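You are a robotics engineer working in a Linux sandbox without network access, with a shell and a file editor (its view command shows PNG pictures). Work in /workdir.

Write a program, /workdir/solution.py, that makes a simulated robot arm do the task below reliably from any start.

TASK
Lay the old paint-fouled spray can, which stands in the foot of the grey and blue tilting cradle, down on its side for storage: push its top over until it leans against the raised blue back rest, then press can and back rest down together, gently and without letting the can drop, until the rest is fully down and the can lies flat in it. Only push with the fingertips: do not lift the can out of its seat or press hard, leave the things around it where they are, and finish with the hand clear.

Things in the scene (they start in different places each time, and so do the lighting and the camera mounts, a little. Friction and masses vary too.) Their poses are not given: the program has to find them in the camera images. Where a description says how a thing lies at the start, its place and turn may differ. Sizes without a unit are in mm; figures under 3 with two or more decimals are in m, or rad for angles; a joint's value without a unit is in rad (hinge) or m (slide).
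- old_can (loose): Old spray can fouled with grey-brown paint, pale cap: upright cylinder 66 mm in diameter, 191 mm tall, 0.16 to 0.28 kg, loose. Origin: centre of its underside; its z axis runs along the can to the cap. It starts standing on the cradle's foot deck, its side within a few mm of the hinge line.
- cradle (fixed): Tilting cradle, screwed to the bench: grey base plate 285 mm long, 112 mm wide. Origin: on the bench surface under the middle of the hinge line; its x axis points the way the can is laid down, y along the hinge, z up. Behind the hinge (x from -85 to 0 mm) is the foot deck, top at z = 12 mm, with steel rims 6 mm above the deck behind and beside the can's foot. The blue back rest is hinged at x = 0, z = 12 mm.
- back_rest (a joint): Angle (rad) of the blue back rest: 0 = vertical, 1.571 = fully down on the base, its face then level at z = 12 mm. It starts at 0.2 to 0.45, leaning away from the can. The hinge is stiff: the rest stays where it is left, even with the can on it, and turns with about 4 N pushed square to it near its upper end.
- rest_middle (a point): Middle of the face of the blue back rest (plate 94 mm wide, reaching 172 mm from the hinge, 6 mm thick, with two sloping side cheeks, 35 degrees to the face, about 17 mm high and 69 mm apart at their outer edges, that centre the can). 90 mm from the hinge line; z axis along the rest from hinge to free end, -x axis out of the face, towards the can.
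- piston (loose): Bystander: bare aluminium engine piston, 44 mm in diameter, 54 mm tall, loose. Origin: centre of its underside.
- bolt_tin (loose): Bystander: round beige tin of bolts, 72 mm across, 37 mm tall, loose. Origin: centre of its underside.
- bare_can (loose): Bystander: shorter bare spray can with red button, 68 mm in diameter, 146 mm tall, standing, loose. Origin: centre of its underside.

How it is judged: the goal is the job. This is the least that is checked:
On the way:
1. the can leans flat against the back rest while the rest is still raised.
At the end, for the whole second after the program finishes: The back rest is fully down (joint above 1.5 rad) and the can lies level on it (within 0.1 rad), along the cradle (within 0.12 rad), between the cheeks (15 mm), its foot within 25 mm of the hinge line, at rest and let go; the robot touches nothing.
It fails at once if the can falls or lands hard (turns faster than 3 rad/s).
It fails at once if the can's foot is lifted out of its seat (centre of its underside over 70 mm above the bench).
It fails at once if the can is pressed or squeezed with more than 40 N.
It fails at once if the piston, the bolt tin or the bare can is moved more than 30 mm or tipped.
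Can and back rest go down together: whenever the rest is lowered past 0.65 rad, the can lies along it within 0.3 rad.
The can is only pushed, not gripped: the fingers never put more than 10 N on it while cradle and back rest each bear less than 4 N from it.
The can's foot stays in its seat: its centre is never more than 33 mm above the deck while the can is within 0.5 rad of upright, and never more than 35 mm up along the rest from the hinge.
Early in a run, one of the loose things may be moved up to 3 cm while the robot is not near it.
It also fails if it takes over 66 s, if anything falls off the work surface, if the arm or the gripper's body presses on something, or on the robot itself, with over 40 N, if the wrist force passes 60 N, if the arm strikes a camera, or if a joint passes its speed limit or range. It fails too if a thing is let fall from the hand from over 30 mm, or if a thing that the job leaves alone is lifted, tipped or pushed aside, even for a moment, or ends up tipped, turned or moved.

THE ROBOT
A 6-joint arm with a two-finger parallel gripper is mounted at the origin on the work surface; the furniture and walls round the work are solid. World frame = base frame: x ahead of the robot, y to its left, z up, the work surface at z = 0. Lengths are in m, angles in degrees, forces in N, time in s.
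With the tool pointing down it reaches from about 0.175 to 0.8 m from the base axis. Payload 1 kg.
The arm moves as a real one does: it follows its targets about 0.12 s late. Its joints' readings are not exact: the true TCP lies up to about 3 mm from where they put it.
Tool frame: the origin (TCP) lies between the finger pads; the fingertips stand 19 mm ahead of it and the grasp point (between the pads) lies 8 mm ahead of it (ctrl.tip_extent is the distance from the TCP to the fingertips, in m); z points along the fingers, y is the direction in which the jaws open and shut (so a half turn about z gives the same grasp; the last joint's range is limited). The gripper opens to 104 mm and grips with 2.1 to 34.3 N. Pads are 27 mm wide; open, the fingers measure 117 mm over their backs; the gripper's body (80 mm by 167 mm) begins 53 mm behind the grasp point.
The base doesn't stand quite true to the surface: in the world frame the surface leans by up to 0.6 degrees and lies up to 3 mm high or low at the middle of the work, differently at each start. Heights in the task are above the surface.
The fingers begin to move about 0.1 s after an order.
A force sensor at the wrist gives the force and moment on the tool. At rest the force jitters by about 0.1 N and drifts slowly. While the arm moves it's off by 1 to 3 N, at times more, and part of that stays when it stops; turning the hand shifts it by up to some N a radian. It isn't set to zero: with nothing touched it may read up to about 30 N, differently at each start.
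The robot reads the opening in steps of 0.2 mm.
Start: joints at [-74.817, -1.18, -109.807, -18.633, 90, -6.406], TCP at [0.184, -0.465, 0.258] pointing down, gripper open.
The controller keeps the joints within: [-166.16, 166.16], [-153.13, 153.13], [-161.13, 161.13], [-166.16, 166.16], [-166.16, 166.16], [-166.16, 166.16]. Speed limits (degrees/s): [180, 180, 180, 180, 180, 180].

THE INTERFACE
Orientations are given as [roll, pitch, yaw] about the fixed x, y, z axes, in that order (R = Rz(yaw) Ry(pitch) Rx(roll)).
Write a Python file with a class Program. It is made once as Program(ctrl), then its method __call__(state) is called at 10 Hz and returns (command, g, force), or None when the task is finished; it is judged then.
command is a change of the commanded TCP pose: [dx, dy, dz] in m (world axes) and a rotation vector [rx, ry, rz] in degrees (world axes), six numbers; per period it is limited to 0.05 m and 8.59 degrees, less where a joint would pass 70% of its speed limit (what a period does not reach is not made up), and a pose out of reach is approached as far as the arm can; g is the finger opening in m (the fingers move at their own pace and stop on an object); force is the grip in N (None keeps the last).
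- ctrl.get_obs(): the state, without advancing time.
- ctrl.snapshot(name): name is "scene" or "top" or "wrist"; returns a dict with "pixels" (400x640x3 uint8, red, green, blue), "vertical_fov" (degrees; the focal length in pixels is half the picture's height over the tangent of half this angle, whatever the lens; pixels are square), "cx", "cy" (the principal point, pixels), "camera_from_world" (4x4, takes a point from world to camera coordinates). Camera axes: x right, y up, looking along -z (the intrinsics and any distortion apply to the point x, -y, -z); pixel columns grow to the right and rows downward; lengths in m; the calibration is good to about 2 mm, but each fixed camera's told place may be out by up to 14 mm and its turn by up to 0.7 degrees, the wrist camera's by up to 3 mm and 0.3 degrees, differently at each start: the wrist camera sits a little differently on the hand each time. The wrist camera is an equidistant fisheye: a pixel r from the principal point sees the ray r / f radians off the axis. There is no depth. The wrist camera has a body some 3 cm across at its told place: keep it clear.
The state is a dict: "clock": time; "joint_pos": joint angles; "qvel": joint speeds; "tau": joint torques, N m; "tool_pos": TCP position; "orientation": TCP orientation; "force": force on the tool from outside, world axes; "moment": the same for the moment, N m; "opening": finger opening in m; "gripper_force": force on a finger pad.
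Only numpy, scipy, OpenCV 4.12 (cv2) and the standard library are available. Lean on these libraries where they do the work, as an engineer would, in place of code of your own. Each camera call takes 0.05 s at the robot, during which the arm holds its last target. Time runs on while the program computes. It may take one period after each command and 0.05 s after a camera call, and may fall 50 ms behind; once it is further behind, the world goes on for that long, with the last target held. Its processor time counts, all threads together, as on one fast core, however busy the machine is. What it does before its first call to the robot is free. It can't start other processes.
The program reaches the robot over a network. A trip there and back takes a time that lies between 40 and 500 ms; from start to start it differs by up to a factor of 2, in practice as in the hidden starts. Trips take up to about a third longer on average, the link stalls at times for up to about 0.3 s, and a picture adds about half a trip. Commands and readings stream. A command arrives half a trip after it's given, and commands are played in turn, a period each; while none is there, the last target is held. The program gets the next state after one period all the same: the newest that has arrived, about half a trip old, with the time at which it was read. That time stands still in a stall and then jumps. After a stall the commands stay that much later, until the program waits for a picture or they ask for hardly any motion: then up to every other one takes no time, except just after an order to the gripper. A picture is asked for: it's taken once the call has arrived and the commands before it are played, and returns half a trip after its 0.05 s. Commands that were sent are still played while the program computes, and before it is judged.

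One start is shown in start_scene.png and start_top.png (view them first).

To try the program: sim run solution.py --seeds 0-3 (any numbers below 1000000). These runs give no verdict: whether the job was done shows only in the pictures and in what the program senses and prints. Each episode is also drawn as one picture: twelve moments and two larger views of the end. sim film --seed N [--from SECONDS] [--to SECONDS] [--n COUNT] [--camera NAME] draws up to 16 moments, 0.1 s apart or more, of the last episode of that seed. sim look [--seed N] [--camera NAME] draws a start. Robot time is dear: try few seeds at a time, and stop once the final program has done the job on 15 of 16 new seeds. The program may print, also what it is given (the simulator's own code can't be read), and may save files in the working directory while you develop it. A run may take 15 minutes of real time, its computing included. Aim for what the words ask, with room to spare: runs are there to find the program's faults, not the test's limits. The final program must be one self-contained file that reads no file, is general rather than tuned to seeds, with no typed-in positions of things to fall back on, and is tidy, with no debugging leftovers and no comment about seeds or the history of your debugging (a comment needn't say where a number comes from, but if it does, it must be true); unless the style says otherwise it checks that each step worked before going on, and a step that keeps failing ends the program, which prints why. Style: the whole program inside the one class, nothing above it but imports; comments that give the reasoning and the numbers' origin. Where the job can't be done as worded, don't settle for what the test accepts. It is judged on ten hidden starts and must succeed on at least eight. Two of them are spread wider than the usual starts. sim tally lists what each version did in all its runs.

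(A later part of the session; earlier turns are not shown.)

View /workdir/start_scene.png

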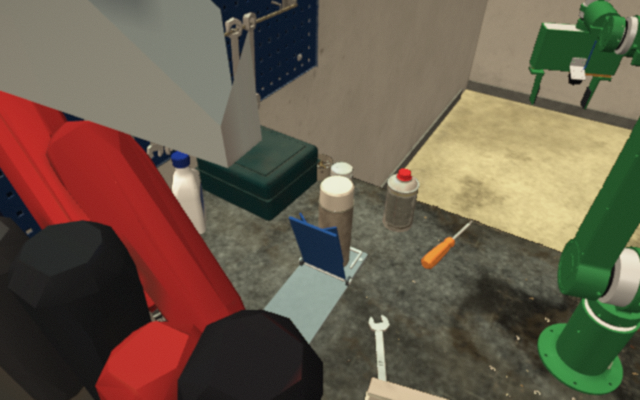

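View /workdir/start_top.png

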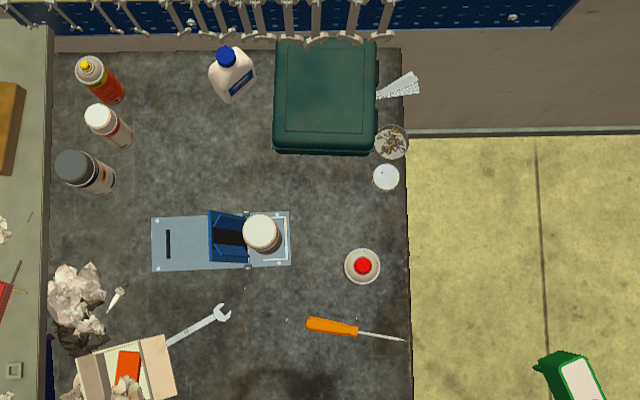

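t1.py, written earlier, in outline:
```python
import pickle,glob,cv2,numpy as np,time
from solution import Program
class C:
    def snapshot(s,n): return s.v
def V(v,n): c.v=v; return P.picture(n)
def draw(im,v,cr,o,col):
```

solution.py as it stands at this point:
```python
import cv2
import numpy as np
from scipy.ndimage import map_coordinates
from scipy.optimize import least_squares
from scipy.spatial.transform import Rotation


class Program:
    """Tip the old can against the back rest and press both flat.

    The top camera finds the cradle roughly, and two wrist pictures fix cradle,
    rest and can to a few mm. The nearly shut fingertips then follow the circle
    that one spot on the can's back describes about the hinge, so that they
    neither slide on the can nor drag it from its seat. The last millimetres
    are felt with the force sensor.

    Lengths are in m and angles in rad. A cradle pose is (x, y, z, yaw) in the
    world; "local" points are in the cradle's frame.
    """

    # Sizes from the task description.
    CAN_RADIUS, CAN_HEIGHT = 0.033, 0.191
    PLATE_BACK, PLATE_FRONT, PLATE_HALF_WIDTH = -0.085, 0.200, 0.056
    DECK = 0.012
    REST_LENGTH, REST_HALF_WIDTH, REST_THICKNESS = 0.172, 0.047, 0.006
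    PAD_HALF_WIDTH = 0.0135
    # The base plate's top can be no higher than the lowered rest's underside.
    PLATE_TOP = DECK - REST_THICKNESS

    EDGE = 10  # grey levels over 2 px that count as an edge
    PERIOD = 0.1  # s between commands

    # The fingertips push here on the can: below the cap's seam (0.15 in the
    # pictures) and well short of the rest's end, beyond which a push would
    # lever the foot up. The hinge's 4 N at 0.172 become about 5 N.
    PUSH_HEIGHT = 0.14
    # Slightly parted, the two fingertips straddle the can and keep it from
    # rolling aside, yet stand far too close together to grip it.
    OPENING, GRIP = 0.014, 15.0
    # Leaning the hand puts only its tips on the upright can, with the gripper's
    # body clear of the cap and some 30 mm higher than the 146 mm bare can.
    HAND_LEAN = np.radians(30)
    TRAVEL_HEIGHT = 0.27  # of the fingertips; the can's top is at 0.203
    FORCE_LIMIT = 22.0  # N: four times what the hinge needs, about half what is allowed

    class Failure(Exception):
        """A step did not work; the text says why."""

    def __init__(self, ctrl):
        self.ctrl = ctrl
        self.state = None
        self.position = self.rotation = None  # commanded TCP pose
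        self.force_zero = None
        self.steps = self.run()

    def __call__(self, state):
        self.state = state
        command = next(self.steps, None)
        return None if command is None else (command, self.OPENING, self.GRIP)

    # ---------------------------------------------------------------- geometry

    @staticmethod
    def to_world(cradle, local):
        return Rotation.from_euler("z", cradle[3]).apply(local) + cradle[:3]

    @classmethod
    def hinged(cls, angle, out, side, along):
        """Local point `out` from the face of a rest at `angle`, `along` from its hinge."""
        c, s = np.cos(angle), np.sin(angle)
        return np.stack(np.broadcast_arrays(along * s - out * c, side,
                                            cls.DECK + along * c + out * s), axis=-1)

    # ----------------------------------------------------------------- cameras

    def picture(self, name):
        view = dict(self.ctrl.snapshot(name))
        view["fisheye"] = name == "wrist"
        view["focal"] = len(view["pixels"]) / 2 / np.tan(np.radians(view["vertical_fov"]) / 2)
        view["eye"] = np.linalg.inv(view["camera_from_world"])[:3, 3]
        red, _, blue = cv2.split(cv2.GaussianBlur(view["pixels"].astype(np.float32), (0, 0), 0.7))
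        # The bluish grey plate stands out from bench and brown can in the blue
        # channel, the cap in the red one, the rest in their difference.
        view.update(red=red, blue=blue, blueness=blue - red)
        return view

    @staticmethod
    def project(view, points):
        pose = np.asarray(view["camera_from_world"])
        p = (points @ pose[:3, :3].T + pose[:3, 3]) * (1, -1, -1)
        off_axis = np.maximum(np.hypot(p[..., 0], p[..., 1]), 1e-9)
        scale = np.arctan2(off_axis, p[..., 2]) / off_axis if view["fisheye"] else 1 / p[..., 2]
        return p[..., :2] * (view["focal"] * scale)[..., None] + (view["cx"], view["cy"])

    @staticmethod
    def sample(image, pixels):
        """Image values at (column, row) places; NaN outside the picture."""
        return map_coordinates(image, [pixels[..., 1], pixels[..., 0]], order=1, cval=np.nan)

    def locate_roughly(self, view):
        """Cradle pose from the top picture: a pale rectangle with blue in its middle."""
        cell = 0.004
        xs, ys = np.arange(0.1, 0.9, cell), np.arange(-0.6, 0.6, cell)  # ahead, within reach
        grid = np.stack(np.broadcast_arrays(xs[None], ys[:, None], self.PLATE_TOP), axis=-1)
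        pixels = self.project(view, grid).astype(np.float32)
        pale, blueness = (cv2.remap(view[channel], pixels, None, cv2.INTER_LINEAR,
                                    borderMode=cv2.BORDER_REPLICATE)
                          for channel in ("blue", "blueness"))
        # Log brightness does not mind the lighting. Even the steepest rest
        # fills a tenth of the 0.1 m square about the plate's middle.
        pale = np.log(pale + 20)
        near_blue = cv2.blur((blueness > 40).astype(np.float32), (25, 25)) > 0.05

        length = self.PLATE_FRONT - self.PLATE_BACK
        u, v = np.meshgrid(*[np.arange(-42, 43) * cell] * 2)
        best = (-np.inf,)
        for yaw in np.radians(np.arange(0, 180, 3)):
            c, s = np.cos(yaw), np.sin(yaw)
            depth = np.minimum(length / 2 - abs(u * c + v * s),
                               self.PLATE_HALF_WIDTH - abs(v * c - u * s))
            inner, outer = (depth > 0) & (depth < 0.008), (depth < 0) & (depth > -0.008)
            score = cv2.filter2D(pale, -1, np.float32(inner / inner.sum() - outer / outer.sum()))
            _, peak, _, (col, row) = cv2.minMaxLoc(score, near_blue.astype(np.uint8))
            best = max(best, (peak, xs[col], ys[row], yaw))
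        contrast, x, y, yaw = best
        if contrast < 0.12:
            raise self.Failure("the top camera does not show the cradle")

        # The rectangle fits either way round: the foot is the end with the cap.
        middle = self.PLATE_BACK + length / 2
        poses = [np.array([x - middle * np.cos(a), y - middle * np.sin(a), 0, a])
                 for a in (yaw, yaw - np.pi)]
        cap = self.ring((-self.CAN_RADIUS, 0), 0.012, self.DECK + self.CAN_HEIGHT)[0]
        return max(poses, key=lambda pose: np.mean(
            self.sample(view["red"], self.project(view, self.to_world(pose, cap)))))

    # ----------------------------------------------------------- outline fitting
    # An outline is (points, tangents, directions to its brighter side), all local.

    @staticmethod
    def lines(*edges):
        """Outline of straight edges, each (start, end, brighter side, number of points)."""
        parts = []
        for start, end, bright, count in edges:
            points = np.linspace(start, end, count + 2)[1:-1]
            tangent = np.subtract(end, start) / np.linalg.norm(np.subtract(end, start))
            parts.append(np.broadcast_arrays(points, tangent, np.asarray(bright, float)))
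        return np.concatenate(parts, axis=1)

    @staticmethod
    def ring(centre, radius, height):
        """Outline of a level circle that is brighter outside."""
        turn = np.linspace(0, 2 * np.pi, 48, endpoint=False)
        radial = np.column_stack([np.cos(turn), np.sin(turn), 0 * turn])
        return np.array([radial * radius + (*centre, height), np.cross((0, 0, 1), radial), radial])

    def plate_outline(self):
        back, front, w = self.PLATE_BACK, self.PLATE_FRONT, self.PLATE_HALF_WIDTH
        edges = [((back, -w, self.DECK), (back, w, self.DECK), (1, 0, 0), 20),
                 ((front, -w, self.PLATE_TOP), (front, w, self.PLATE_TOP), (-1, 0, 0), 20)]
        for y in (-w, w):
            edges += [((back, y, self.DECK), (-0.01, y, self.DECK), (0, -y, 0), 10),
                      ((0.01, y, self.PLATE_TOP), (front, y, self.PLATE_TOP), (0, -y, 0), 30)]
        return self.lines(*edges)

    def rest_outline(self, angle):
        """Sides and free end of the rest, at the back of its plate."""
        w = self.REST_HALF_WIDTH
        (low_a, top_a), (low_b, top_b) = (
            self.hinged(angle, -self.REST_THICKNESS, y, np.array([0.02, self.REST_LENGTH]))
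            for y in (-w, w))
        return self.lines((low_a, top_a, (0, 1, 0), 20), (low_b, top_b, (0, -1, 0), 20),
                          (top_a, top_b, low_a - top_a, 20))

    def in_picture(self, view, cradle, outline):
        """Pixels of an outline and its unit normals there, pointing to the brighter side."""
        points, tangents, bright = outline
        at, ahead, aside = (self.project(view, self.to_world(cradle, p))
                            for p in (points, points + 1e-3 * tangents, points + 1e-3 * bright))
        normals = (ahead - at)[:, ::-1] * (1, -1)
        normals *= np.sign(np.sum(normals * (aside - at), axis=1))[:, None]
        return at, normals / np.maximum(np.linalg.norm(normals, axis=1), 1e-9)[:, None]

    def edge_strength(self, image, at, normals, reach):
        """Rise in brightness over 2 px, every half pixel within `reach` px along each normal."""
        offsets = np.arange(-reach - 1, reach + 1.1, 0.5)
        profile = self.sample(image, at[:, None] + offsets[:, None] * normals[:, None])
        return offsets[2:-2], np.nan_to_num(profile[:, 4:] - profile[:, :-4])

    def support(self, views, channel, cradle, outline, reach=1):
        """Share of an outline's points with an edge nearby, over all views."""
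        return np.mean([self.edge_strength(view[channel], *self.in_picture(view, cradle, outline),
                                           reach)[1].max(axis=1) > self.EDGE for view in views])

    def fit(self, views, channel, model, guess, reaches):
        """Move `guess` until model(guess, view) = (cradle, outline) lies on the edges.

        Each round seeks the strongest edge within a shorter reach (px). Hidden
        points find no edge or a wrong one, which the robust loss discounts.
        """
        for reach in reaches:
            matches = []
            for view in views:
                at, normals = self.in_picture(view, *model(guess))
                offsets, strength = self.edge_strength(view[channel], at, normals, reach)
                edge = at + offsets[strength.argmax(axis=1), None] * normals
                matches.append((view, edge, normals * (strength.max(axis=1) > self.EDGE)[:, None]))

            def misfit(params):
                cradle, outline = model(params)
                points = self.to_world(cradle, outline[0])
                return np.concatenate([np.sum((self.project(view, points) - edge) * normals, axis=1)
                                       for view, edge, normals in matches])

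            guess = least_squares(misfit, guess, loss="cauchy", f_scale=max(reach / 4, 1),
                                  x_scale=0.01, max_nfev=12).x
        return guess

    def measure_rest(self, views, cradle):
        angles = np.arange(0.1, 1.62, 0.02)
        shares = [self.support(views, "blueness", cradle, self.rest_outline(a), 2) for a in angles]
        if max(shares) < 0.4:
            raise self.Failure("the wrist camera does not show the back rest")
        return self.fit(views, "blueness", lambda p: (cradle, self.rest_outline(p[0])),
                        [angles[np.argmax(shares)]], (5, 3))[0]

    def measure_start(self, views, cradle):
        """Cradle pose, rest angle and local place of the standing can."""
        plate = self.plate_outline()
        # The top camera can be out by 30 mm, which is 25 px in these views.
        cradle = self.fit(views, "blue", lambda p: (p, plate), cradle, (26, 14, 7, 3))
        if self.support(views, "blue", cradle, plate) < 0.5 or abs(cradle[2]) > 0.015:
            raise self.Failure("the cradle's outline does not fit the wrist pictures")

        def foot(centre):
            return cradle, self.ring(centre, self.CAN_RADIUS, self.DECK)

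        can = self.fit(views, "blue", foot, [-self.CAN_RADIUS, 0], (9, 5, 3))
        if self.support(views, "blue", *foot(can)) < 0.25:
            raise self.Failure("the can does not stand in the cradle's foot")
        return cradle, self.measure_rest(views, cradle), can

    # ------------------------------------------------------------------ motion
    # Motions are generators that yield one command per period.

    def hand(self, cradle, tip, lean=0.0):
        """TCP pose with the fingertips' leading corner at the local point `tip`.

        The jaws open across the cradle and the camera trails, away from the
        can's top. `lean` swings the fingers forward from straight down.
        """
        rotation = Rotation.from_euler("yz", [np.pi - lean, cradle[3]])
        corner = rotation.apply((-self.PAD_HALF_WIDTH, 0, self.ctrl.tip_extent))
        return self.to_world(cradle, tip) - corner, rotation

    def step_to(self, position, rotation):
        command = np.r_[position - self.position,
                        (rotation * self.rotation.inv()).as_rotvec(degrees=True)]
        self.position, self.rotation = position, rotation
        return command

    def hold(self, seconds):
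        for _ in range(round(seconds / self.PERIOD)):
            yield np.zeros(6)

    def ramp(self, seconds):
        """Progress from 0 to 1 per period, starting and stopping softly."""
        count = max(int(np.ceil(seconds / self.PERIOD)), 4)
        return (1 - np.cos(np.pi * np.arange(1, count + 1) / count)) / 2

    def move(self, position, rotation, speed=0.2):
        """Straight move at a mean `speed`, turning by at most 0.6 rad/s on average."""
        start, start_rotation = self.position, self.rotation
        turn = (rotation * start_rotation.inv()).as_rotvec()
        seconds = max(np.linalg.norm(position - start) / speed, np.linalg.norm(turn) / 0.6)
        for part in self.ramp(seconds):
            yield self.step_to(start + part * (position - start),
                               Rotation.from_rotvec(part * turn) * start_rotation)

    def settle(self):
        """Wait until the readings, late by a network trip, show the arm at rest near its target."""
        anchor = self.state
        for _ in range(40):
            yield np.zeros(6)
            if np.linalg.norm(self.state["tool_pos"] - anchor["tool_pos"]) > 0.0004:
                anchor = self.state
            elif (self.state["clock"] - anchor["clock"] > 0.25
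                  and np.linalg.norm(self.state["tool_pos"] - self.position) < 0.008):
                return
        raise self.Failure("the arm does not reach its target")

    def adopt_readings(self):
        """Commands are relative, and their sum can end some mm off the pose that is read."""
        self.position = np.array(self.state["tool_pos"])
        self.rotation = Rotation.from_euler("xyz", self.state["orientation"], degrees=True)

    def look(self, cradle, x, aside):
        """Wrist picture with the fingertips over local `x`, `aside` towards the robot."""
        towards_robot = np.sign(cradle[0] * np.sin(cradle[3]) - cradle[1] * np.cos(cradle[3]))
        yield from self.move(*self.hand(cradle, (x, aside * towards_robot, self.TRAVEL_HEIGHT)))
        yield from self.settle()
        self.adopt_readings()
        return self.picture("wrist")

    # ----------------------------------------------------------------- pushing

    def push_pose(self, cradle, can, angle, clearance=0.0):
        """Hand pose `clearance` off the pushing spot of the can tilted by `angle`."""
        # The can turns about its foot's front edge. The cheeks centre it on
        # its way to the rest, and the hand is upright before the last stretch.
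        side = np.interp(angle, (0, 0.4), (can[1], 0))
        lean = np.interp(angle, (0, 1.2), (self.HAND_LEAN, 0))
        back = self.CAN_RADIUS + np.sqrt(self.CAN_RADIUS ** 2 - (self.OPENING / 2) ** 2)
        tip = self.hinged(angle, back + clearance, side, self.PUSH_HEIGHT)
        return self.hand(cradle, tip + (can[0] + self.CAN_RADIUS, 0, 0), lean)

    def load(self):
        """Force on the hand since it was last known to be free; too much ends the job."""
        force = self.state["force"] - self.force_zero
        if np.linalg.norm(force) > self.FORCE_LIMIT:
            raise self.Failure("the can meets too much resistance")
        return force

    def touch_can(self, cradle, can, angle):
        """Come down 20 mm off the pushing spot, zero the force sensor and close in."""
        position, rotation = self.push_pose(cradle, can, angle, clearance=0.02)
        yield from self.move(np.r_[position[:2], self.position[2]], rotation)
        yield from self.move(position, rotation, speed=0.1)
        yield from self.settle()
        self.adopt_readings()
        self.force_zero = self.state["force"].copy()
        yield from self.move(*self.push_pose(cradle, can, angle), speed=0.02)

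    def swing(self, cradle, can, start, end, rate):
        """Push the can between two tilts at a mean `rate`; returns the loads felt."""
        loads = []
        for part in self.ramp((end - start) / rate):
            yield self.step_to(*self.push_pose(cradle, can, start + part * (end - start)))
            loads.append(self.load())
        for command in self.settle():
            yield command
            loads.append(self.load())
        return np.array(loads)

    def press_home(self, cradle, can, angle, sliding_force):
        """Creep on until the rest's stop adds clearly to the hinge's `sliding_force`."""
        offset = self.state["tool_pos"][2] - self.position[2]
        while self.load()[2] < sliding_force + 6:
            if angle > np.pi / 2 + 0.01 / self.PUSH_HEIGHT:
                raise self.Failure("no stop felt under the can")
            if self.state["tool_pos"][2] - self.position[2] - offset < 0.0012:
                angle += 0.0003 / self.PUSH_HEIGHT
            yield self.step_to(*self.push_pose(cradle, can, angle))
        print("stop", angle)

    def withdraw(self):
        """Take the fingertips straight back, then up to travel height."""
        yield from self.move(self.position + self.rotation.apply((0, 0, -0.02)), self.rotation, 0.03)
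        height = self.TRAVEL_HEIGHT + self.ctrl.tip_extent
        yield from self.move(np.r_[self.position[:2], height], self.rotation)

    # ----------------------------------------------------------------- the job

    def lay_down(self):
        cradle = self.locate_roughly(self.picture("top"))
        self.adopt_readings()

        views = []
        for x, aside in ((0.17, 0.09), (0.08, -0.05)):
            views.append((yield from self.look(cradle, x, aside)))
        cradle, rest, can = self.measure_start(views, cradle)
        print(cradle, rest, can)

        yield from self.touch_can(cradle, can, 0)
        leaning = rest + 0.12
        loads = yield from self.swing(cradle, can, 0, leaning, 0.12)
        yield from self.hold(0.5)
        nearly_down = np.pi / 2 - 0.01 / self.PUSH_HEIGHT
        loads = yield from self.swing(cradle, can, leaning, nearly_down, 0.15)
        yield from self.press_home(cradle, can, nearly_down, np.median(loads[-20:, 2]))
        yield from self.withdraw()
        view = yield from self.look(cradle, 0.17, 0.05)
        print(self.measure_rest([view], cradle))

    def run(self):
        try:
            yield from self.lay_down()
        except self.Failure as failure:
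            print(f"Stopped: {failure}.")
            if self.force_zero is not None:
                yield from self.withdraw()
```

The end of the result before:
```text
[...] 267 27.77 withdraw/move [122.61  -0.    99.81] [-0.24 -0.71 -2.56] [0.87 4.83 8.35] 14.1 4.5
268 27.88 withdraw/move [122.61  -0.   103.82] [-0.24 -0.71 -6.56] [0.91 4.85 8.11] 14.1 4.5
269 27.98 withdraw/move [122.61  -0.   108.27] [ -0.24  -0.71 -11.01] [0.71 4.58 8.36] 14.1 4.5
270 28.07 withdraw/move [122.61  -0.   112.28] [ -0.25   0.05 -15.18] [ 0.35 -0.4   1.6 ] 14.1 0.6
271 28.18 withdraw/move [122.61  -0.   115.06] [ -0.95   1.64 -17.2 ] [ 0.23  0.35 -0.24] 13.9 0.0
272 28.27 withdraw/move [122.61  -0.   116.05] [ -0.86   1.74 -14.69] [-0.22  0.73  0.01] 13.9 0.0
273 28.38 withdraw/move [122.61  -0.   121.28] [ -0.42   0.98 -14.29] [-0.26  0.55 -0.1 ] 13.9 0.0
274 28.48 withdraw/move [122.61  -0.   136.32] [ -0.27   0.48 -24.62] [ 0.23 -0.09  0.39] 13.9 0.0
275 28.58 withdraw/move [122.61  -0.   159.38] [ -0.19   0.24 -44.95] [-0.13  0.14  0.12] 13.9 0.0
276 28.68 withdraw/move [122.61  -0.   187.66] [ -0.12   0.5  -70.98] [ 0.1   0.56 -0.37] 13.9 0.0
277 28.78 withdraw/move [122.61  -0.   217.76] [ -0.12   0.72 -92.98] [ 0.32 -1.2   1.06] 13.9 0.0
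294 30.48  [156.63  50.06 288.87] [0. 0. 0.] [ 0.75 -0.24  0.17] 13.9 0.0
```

```bash
cd /workdir; cat > t2.py <<'E'
from t1 import *
import sys
log,pics,meas=pickle.load(open(sys.argv[1],'rb'))
cr,a,can=meas
W=[V(p,'wrist') for p in pics if p['fisheye']]
ims=[]
for i,w in enumerate(W[:3]):
    im=big(w);draw(im,w,cr,P.plate_outline(),(0,0,255));draw(im,w,cr,P.rest_outline(a if i<2 else np.pi/2),(0,255,255))
    if i<2: draw(im,w,cr,P.ring(can,.033,.012),(0,255,0))
    ims.append(im[0:750,300:950])
ims[2]=cv2.resize(ims[2][100:600,100:533],(650,750))
cv2.imwrite('m.png',np.hstack(ims))
E
python3 t2.py $(ls -t d/r*|head -1)
```

View /workdir/m.png

```bash
cd /workdir; sim film --seed 1 --from 10 --to 28 --n 16 --camera wrist
```

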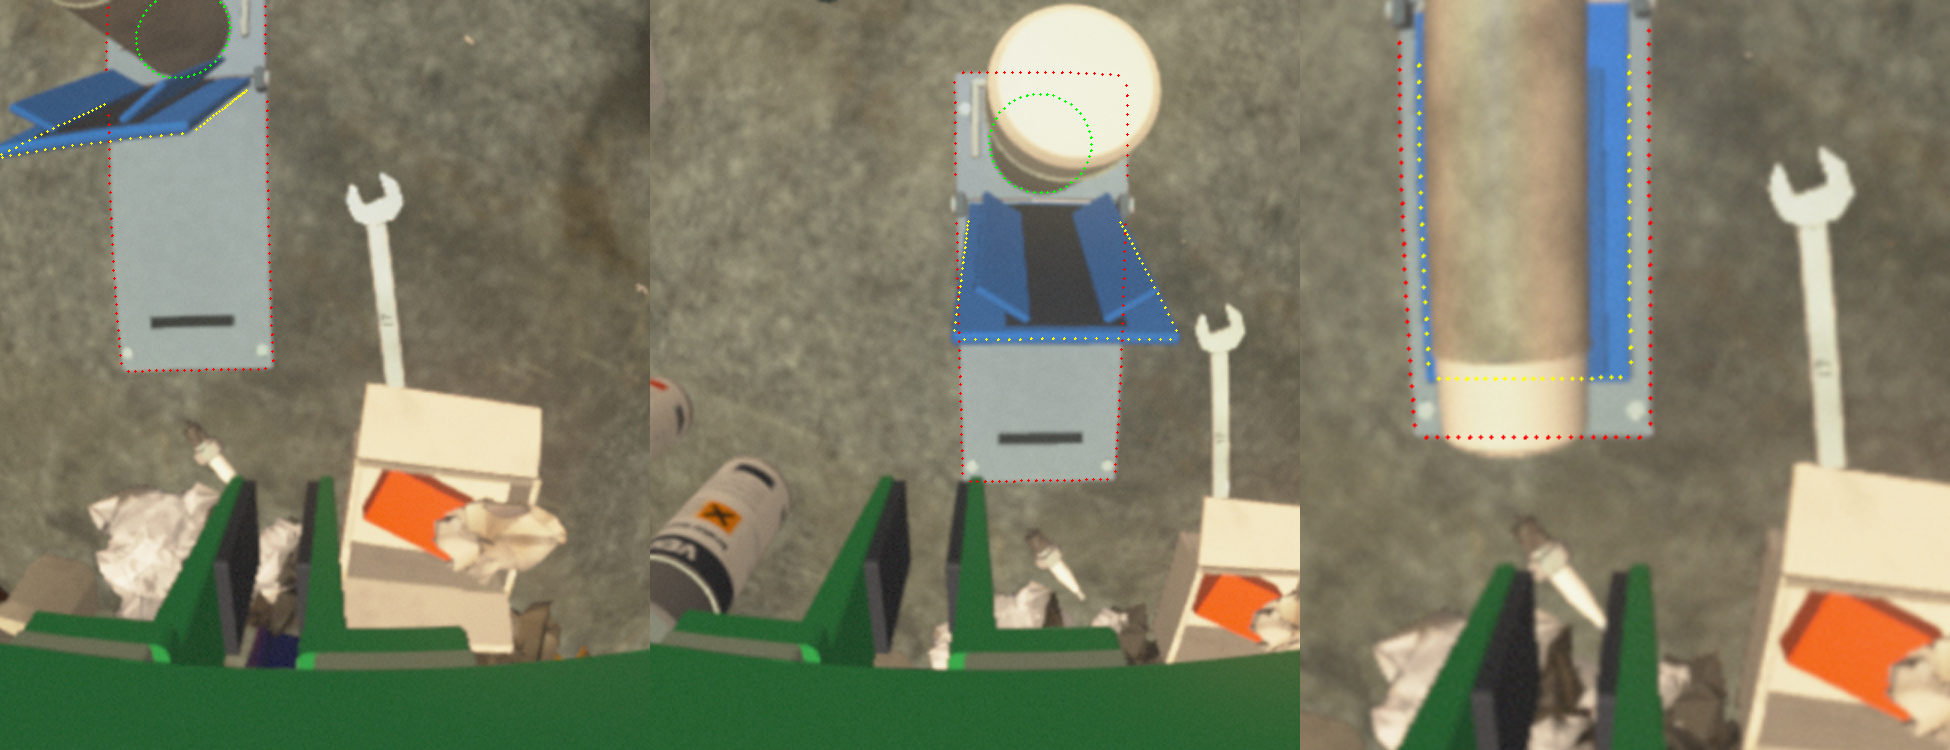

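```text
picture: /workdir/pics/part_0_1.png
```

```bash
cd /workdir; python3 - <<'E'
s=open('solution.py').read()
a=s.index("    def press_home("); 
s=s[:a]+'''    def lean_on_rest(self, cradle, can, rest):
        """Tip the can until the rest pushes back; returns the tilt reached."""
        # The gap at the hinge and the measuring errors take up to 0.07 rad.
        angle = 0
        for target in rest + np.array([0.11, 0.15, 0.19]):
            loads = yield from self.swing(cradle, can, angle, target, rate=0.12)
            angle = target
            # Tipping the can alone takes 0.6 N at most, turning the hinge 3 N or more.
            push = (np.cos(angle) * np.cos(cradle[3]), np.cos(angle) * np.sin(cradle[3]),
                    -np.sin(angle))
            if np.median(loads[-5:] @ push) < -1.3:
                yield from self.hold(0.5)
                return angle
        raise self.Failure("the can does not come to lean on the back rest")

    def press_down(self, cradle, can, angle):
        """Lower can and rest to 10 mm above the stop, then creep on until it is felt."""
        nearly_down = np.pi / 2 - 0.01 / self.PUSH_HEIGHT
        loads = yield from self.swing(cradle, can, angle, nearly_down, rate=0.13)
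        at_stop = np.median(loads[-10:, 2]) + 5  # N, well above the sensor's error in motion

        # On the stop the force grows by about 7 N per mm. Leading the late
        # readings by only 1 mm bounds the overshoot however slow the link is.
        angle, waited = nearly_down, 0
        offset = self.state["tool_pos"][2] - self.position[2]
        while self.load()[2] < at_stop:
            if angle > np.pi / 2 + 0.01 / self.PUSH_HEIGHT:
                raise self.Failure("no stop is felt under the can")
            lead = self.state["tool_pos"][2] - self.position[2] - offset
            if lead < 0.001:
                angle, waited = angle + 0.00025 / self.PUSH_HEIGHT, 0
            elif waited > 15:  # longer than any delay: the arm has sagged or stuck
                offset += lead
            else:
                waited += 1
            yield self.step_to(*self.push_pose(cradle, can, angle))

    def withdraw(self):
        """Take the fingertips straight back, then up to travel height."""
        self.force_zero = None
        back = self.position + self.rotation.apply((0, 0, -0.02))
        yield from self.move(back, self.rotation, speed=0.03)
        yield from self.move(np.r_[back[:2], self.TRAVEL_HEIGHT + self.ctrl.tip_extent], self.rotation)

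    # ----------------------------------------------------------------- the job

    def survey(self):
        """Cradle pose, rest angle and can's place, from fresh pictures if a try fails."""
        for tries_left in (1, 0):
            try:
                cradle = self.locate_roughly(self.picture("top"))
                views = []
                # From either side, so that what can and rest hide differs.
                for x, aside in ((0.13, 0.09), (0.09 + 0.03 * (1 - tries_left), -0.05)):
                    views.append((yield from self.look(cradle, x, aside)))
                return self.measure_start(views, cradle)
            except self.Failure:
                if not tries_left:
                    raise
                yield from self.move(*self.home)  # out of the top camera's way
                yield from self.settle()

    def lay_down(self):
        self.adopt_readings()
        self.home = self.position, self.rotation
        cradle, rest, can = yield from self.survey()
        yield from self.touch_can(cradle, can, 0)
        angle = yield from self.lean_on_rest(cradle, can, rest)
        for tries_left in (1, 0):
            yield from self.press_down(cradle, can, angle)
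            yield from self.withdraw()
            # The height of the lowered rest shows only from well to the side.
            view = yield from self.look(cradle, 0.14, 0.14)
            rest = self.measure_end(view, cradle)
            if rest > 1.51:
                print(f"The can lies in the cradle; the rest is seen at {rest:.2f} rad.")
                return
            if tries_left:
                angle = rest - 0.05
                yield from self.touch_can(cradle, can, angle)
        raise self.Failure(f"the back rest stays up at {rest:.2f} rad")

    def run(self):
        try:
            yield from self.lay_down()
        except self.Failure as failure:
            print(f"Stopped: {failure}.")
            if self.force_zero is not None:
                yield from self.withdraw()
'''
s=s.replace('''        self.force_zero = None
        self.steps''','''        self.home = None  # the pose at the start
        self.force_zero = None  # the force sensor's free reading, while at the can
        self.steps''')
s=s.replace('''    # ------------------------------------------------------------------ motion''','''    def measure_end(self, view, cradle):
        """Rest angle after pressing, provided that the can lies along its middle."""
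        plate = self.plate_outline()
        cradle = self.fit([view], "blue", lambda p: (p, plate), cradle, (6, 3))
        rest = self.measure_rest([view], cradle)
        # Points well inside a well-laid can: without it they would show blue.
        inside = self.hinged(rest, self.CAN_RADIUS, np.array([[-0.02], [0.02]]),
                             np.linspace(0.025, 0.165, 15)).reshape(-1, 3)
        seen = self.sample(view["blueness"], self.project(view, self.to_world(cradle, inside)))
        if np.mean(seen < self.BLUE) < 0.9:
            raise self.Failure("the can does not lie between the cheeks")
        return rest

    # ------------------------------------------------------------------ motion''')
s=s.replace("blueness > 40","blueness > self.BLUE").replace('''    PERIOD =''','''    BLUE = 40  # grey levels by which blue exceeds red on the rest, at the least
    PERIOD =''')
s=s.replace('''        """Hand pose `clearance` off the pushing spot of the can tilted by `angle`."""''','''        """Hand pose at the pushing spot of the can tilted by `angle`.

        `clearance` stands the hand off the can and as far up along it, which
        keeps the fingertips above a bare can standing just behind the cradle.
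        """''').replace("side, self.PUSH_HEIGHT)","side, self.PUSH_HEIGHT + clearance)")
s=s.replace("Come down 20 mm off","Come down 18 mm off").replace("clearance=0.02","clearance=0.018")
open('solution.py','w').write(s)
E
python3 - <<'E'
s=open('/workdir/wrap.txt').read()
s=s.replace("    def __call__",'''    def lean_on_rest(s,*a):
        r=yield from super().lean_on_rest(*a); print('lean',round(r-a[2],2),s.load()); return r
    def press_down(s,cr,*a):
        yield from super().press_down(cr,*a); print('stop: tip height mm %.1f'%((s.position[2]-0.019-cr[2])*1e3),s.load(),'t',s.state['clock'])
    def measure_end(s,*a):
        r=super().measure_end(*a); print('end',r); return r
    def __call__''')
open('/workdir/wrap.txt','w').write(s)
E
cat solution.py wrap.txt > dbg.py; sim run dbg.py --seeds 2-5
```

View /workdir/pics/part_0_1.png

```text
seed 2: ran (41.26 s, 0.36 s of it while the program computed)
  peaks (forces smoothed over 0.04 s; joint_speed as a share of its limit): {'wrist_N': 8.25, 'joint_speed': 0.37}
  printed:
    rough [0.5566 0.0755 0.     1.1519] fine (array([0.5408, 0.0756, 0.    , 1.1253]), np.float64(0.27984337594595476), array([-0.0371, -0.0009]))
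    lean 0.11 [-1.2326 -3.1415 -0.1773]
    stop: tip height mm 76.0 [-1.6585 -0.486   6.7932] t 35.0
    end 1.517979467148621
    The can lies in the cradle; the rest is seen at 1.52 rad.
    log +0.380_89079953
seed 3: ran (49.58 s, 1.31 s of it while the program computed)
  peaks (forces smoothed over 0.04 s; joint_speed as a share of its limit): {'wrist_N': 9.22, 'joint_speed': 0.34}
  printed:
    rough [ 0.55   -0.0092  0.      1.4661] fine (array([ 0.5491,  0.0048, -0.0003,  1.4484]), np.float64(0.406412247666527), array([-0.037 , -0.0023]))
    lean 0.11 [-0.1564 -3.1004  0.2154]
    stop: tip height mm 74.5 [-4.6863 -0.2993  7.4015] t 44.0667
    end 1.5385706308808762
    The can lies in the cradle; the rest is seen at 1.54 rad.
    log +0.382_87775431
seed 4: ran (50.11 s, 0.68 s of it while the program computed)
  peaks (forces smoothed over 0.04 s; joint_speed as a share of its limit): {'wrist_N': 9.95, 'joint_speed': 0.34}
  printed:
    rough [ 0.48   -0.0455  0.      1.5708] fine (array([ 0.4856, -0.0501,  0.0011,  1.5489]), np.float64(0.283673899129628), array([-0.0361, -0.0017]))
    lean 0.11 [ 0.4299 -3.5607 -0.1546]
    stop: tip height mm 77.0 [-1.8505  0.0448  7.0498] t 30.8083
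    end 1.4935520683856196
    stop: tip height mm 77.7 [-1.4226 -0.0539  5.5998] t 44.4167
    end 1.4927757232478556
    Stopped: the back rest stays up at 1.49 rad.
    log +0.400_83476162
seed 5: ran (52.13 s, 0.67 s of it while the program computed)
  peaks (forces smoothed over 0.04 s; joint_speed as a share of its limit): {'wrist_N': 6.44, 'joint_speed': 0.35}
  printed:
    rough [0.545  0.0266 0.     1.5184] fine (array([ 0.5395,  0.0259, -0.0009,  1.5003]), np.float64(0.2816516919077143), array([-0.037 ,  0.0013]))
    lean 0.11 [ 0.4735 -3.2595  0.3236]
    stop: tip height mm 78.0 [-0.8866 -0.2202  6.5554] t 32.075
    end 1.4966897568228552
    stop: tip height mm 78.0 [-1.0798 -0.4714  5.1169] t 46.075
    end 1.4927005294662699
    Stopped: the back rest stays up at 1.49 rad.
    log +0.369_84050470
seed 2 drawn, picture: /workdir/pics/film_10_2.png
seed 3 drawn, picture: /workdir/pics/film_10_3.png
seed 4 drawn, picture: /workdir/pics/film_10_4.png
seed 5 drawn, picture: /workdir/pics/film_10_5.png
4 run
```

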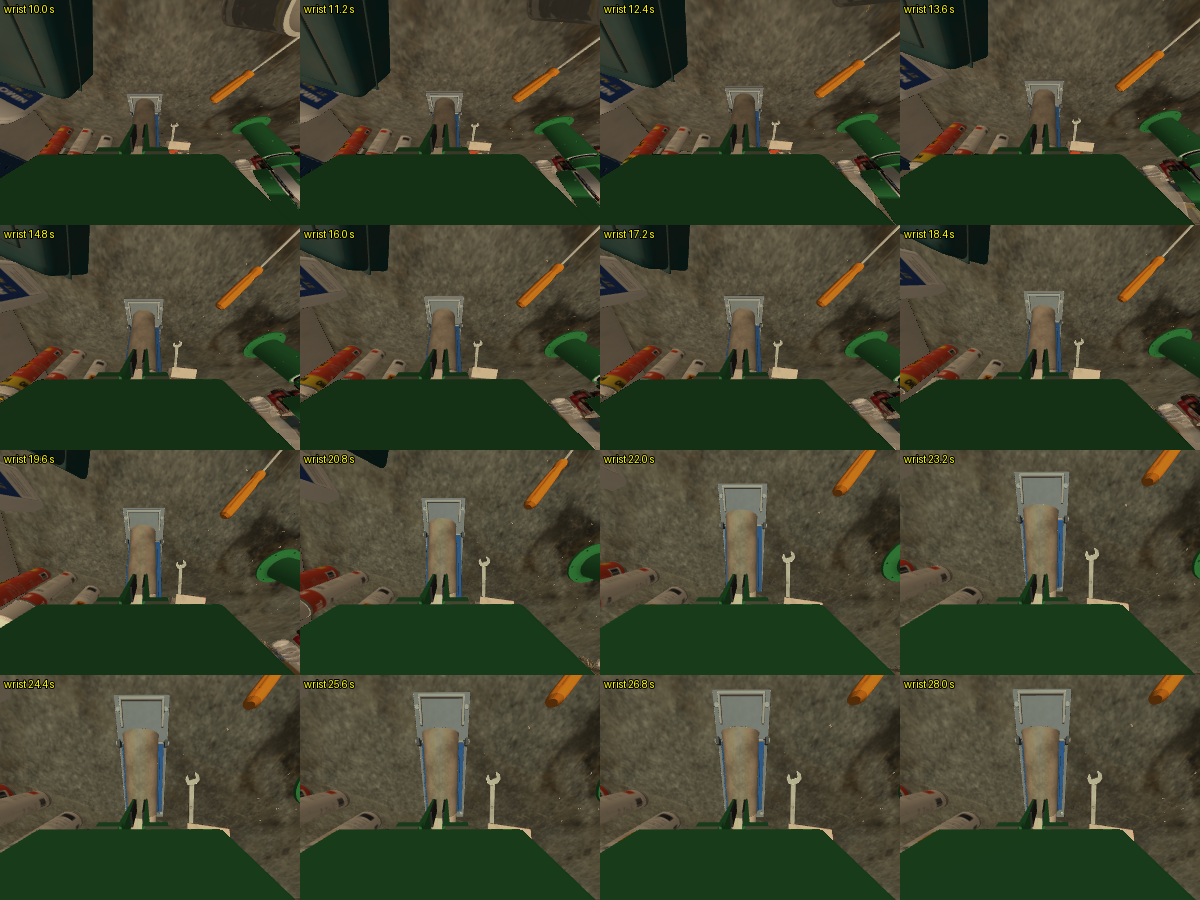

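```bash
cd /workdir; cat > t3.py <<'E'
from t1 import *
import sys
ims=[]
for f in sorted(glob.glob('d/r*'))[:]:
  log,pics,meas=pickle.load(open(f,'rb'))
  if '85368779' in f: continue
  cr,a,can=meas
  w=V([p for p in pics if p['fisheye']][-1],'wrist');po=P.plate_outline()
  c2=P.fit([w],'blue',lambda q:(q,po),cr,(6,3));r=P.measure_rest([w],c2);print(f,c2-cr,r,P.measure_rest([w],cr))
  c=P.project(w,P.to_world(cr,np.array([0.1,0,0.0]))).astype(int)
  im=cv2.resize(w['pixels'][...,::-1],None,fx=5,fy=5,interpolation=cv2.INTER_CUBIC)
  for o,col in((po,(0,0,255)),(P.rest_outline(np.pi/2),(0,255,255)),(P.rest_outline(r),(0,255,0))):
    for p in P.project(w,P.to_world(c2,o[0])): cv2.circle(im,tuple(np.int32((p+.5)*5*4-2)),6,col,-1,shift=2)
  ims.append(im[max(0,c[1]*5-500):,c[0]*5-290:c[0]*5+210][:950])
cv2.imwrite('m.png',np.hstack(ims[:4]))
E
python3 t3.py
```

View /workdir/m.png

View /workdir/pics/film_10_4.png

```text
d/r+0.369_84050470.pkl [ 0.0002 -0.0011 -0.0006 -0.0005] 1.4927005294662699 1.4903556209943658
d/r+0.380_89079953.pkl [ 0.     -0.0014 -0.0015  0.    ] 1.517979467148621 1.5066505789201838
d/r+0.382_87775431.pkl [-0.0001 -0.0003  0.0004  0.0007] 1.5385706308808762 1.5402317833554546
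d/r+0.400_83476162.pkl [-0.0002 -0.0005  0.0012  0.0013] 1.4927757232478556 1.492274254722247
```

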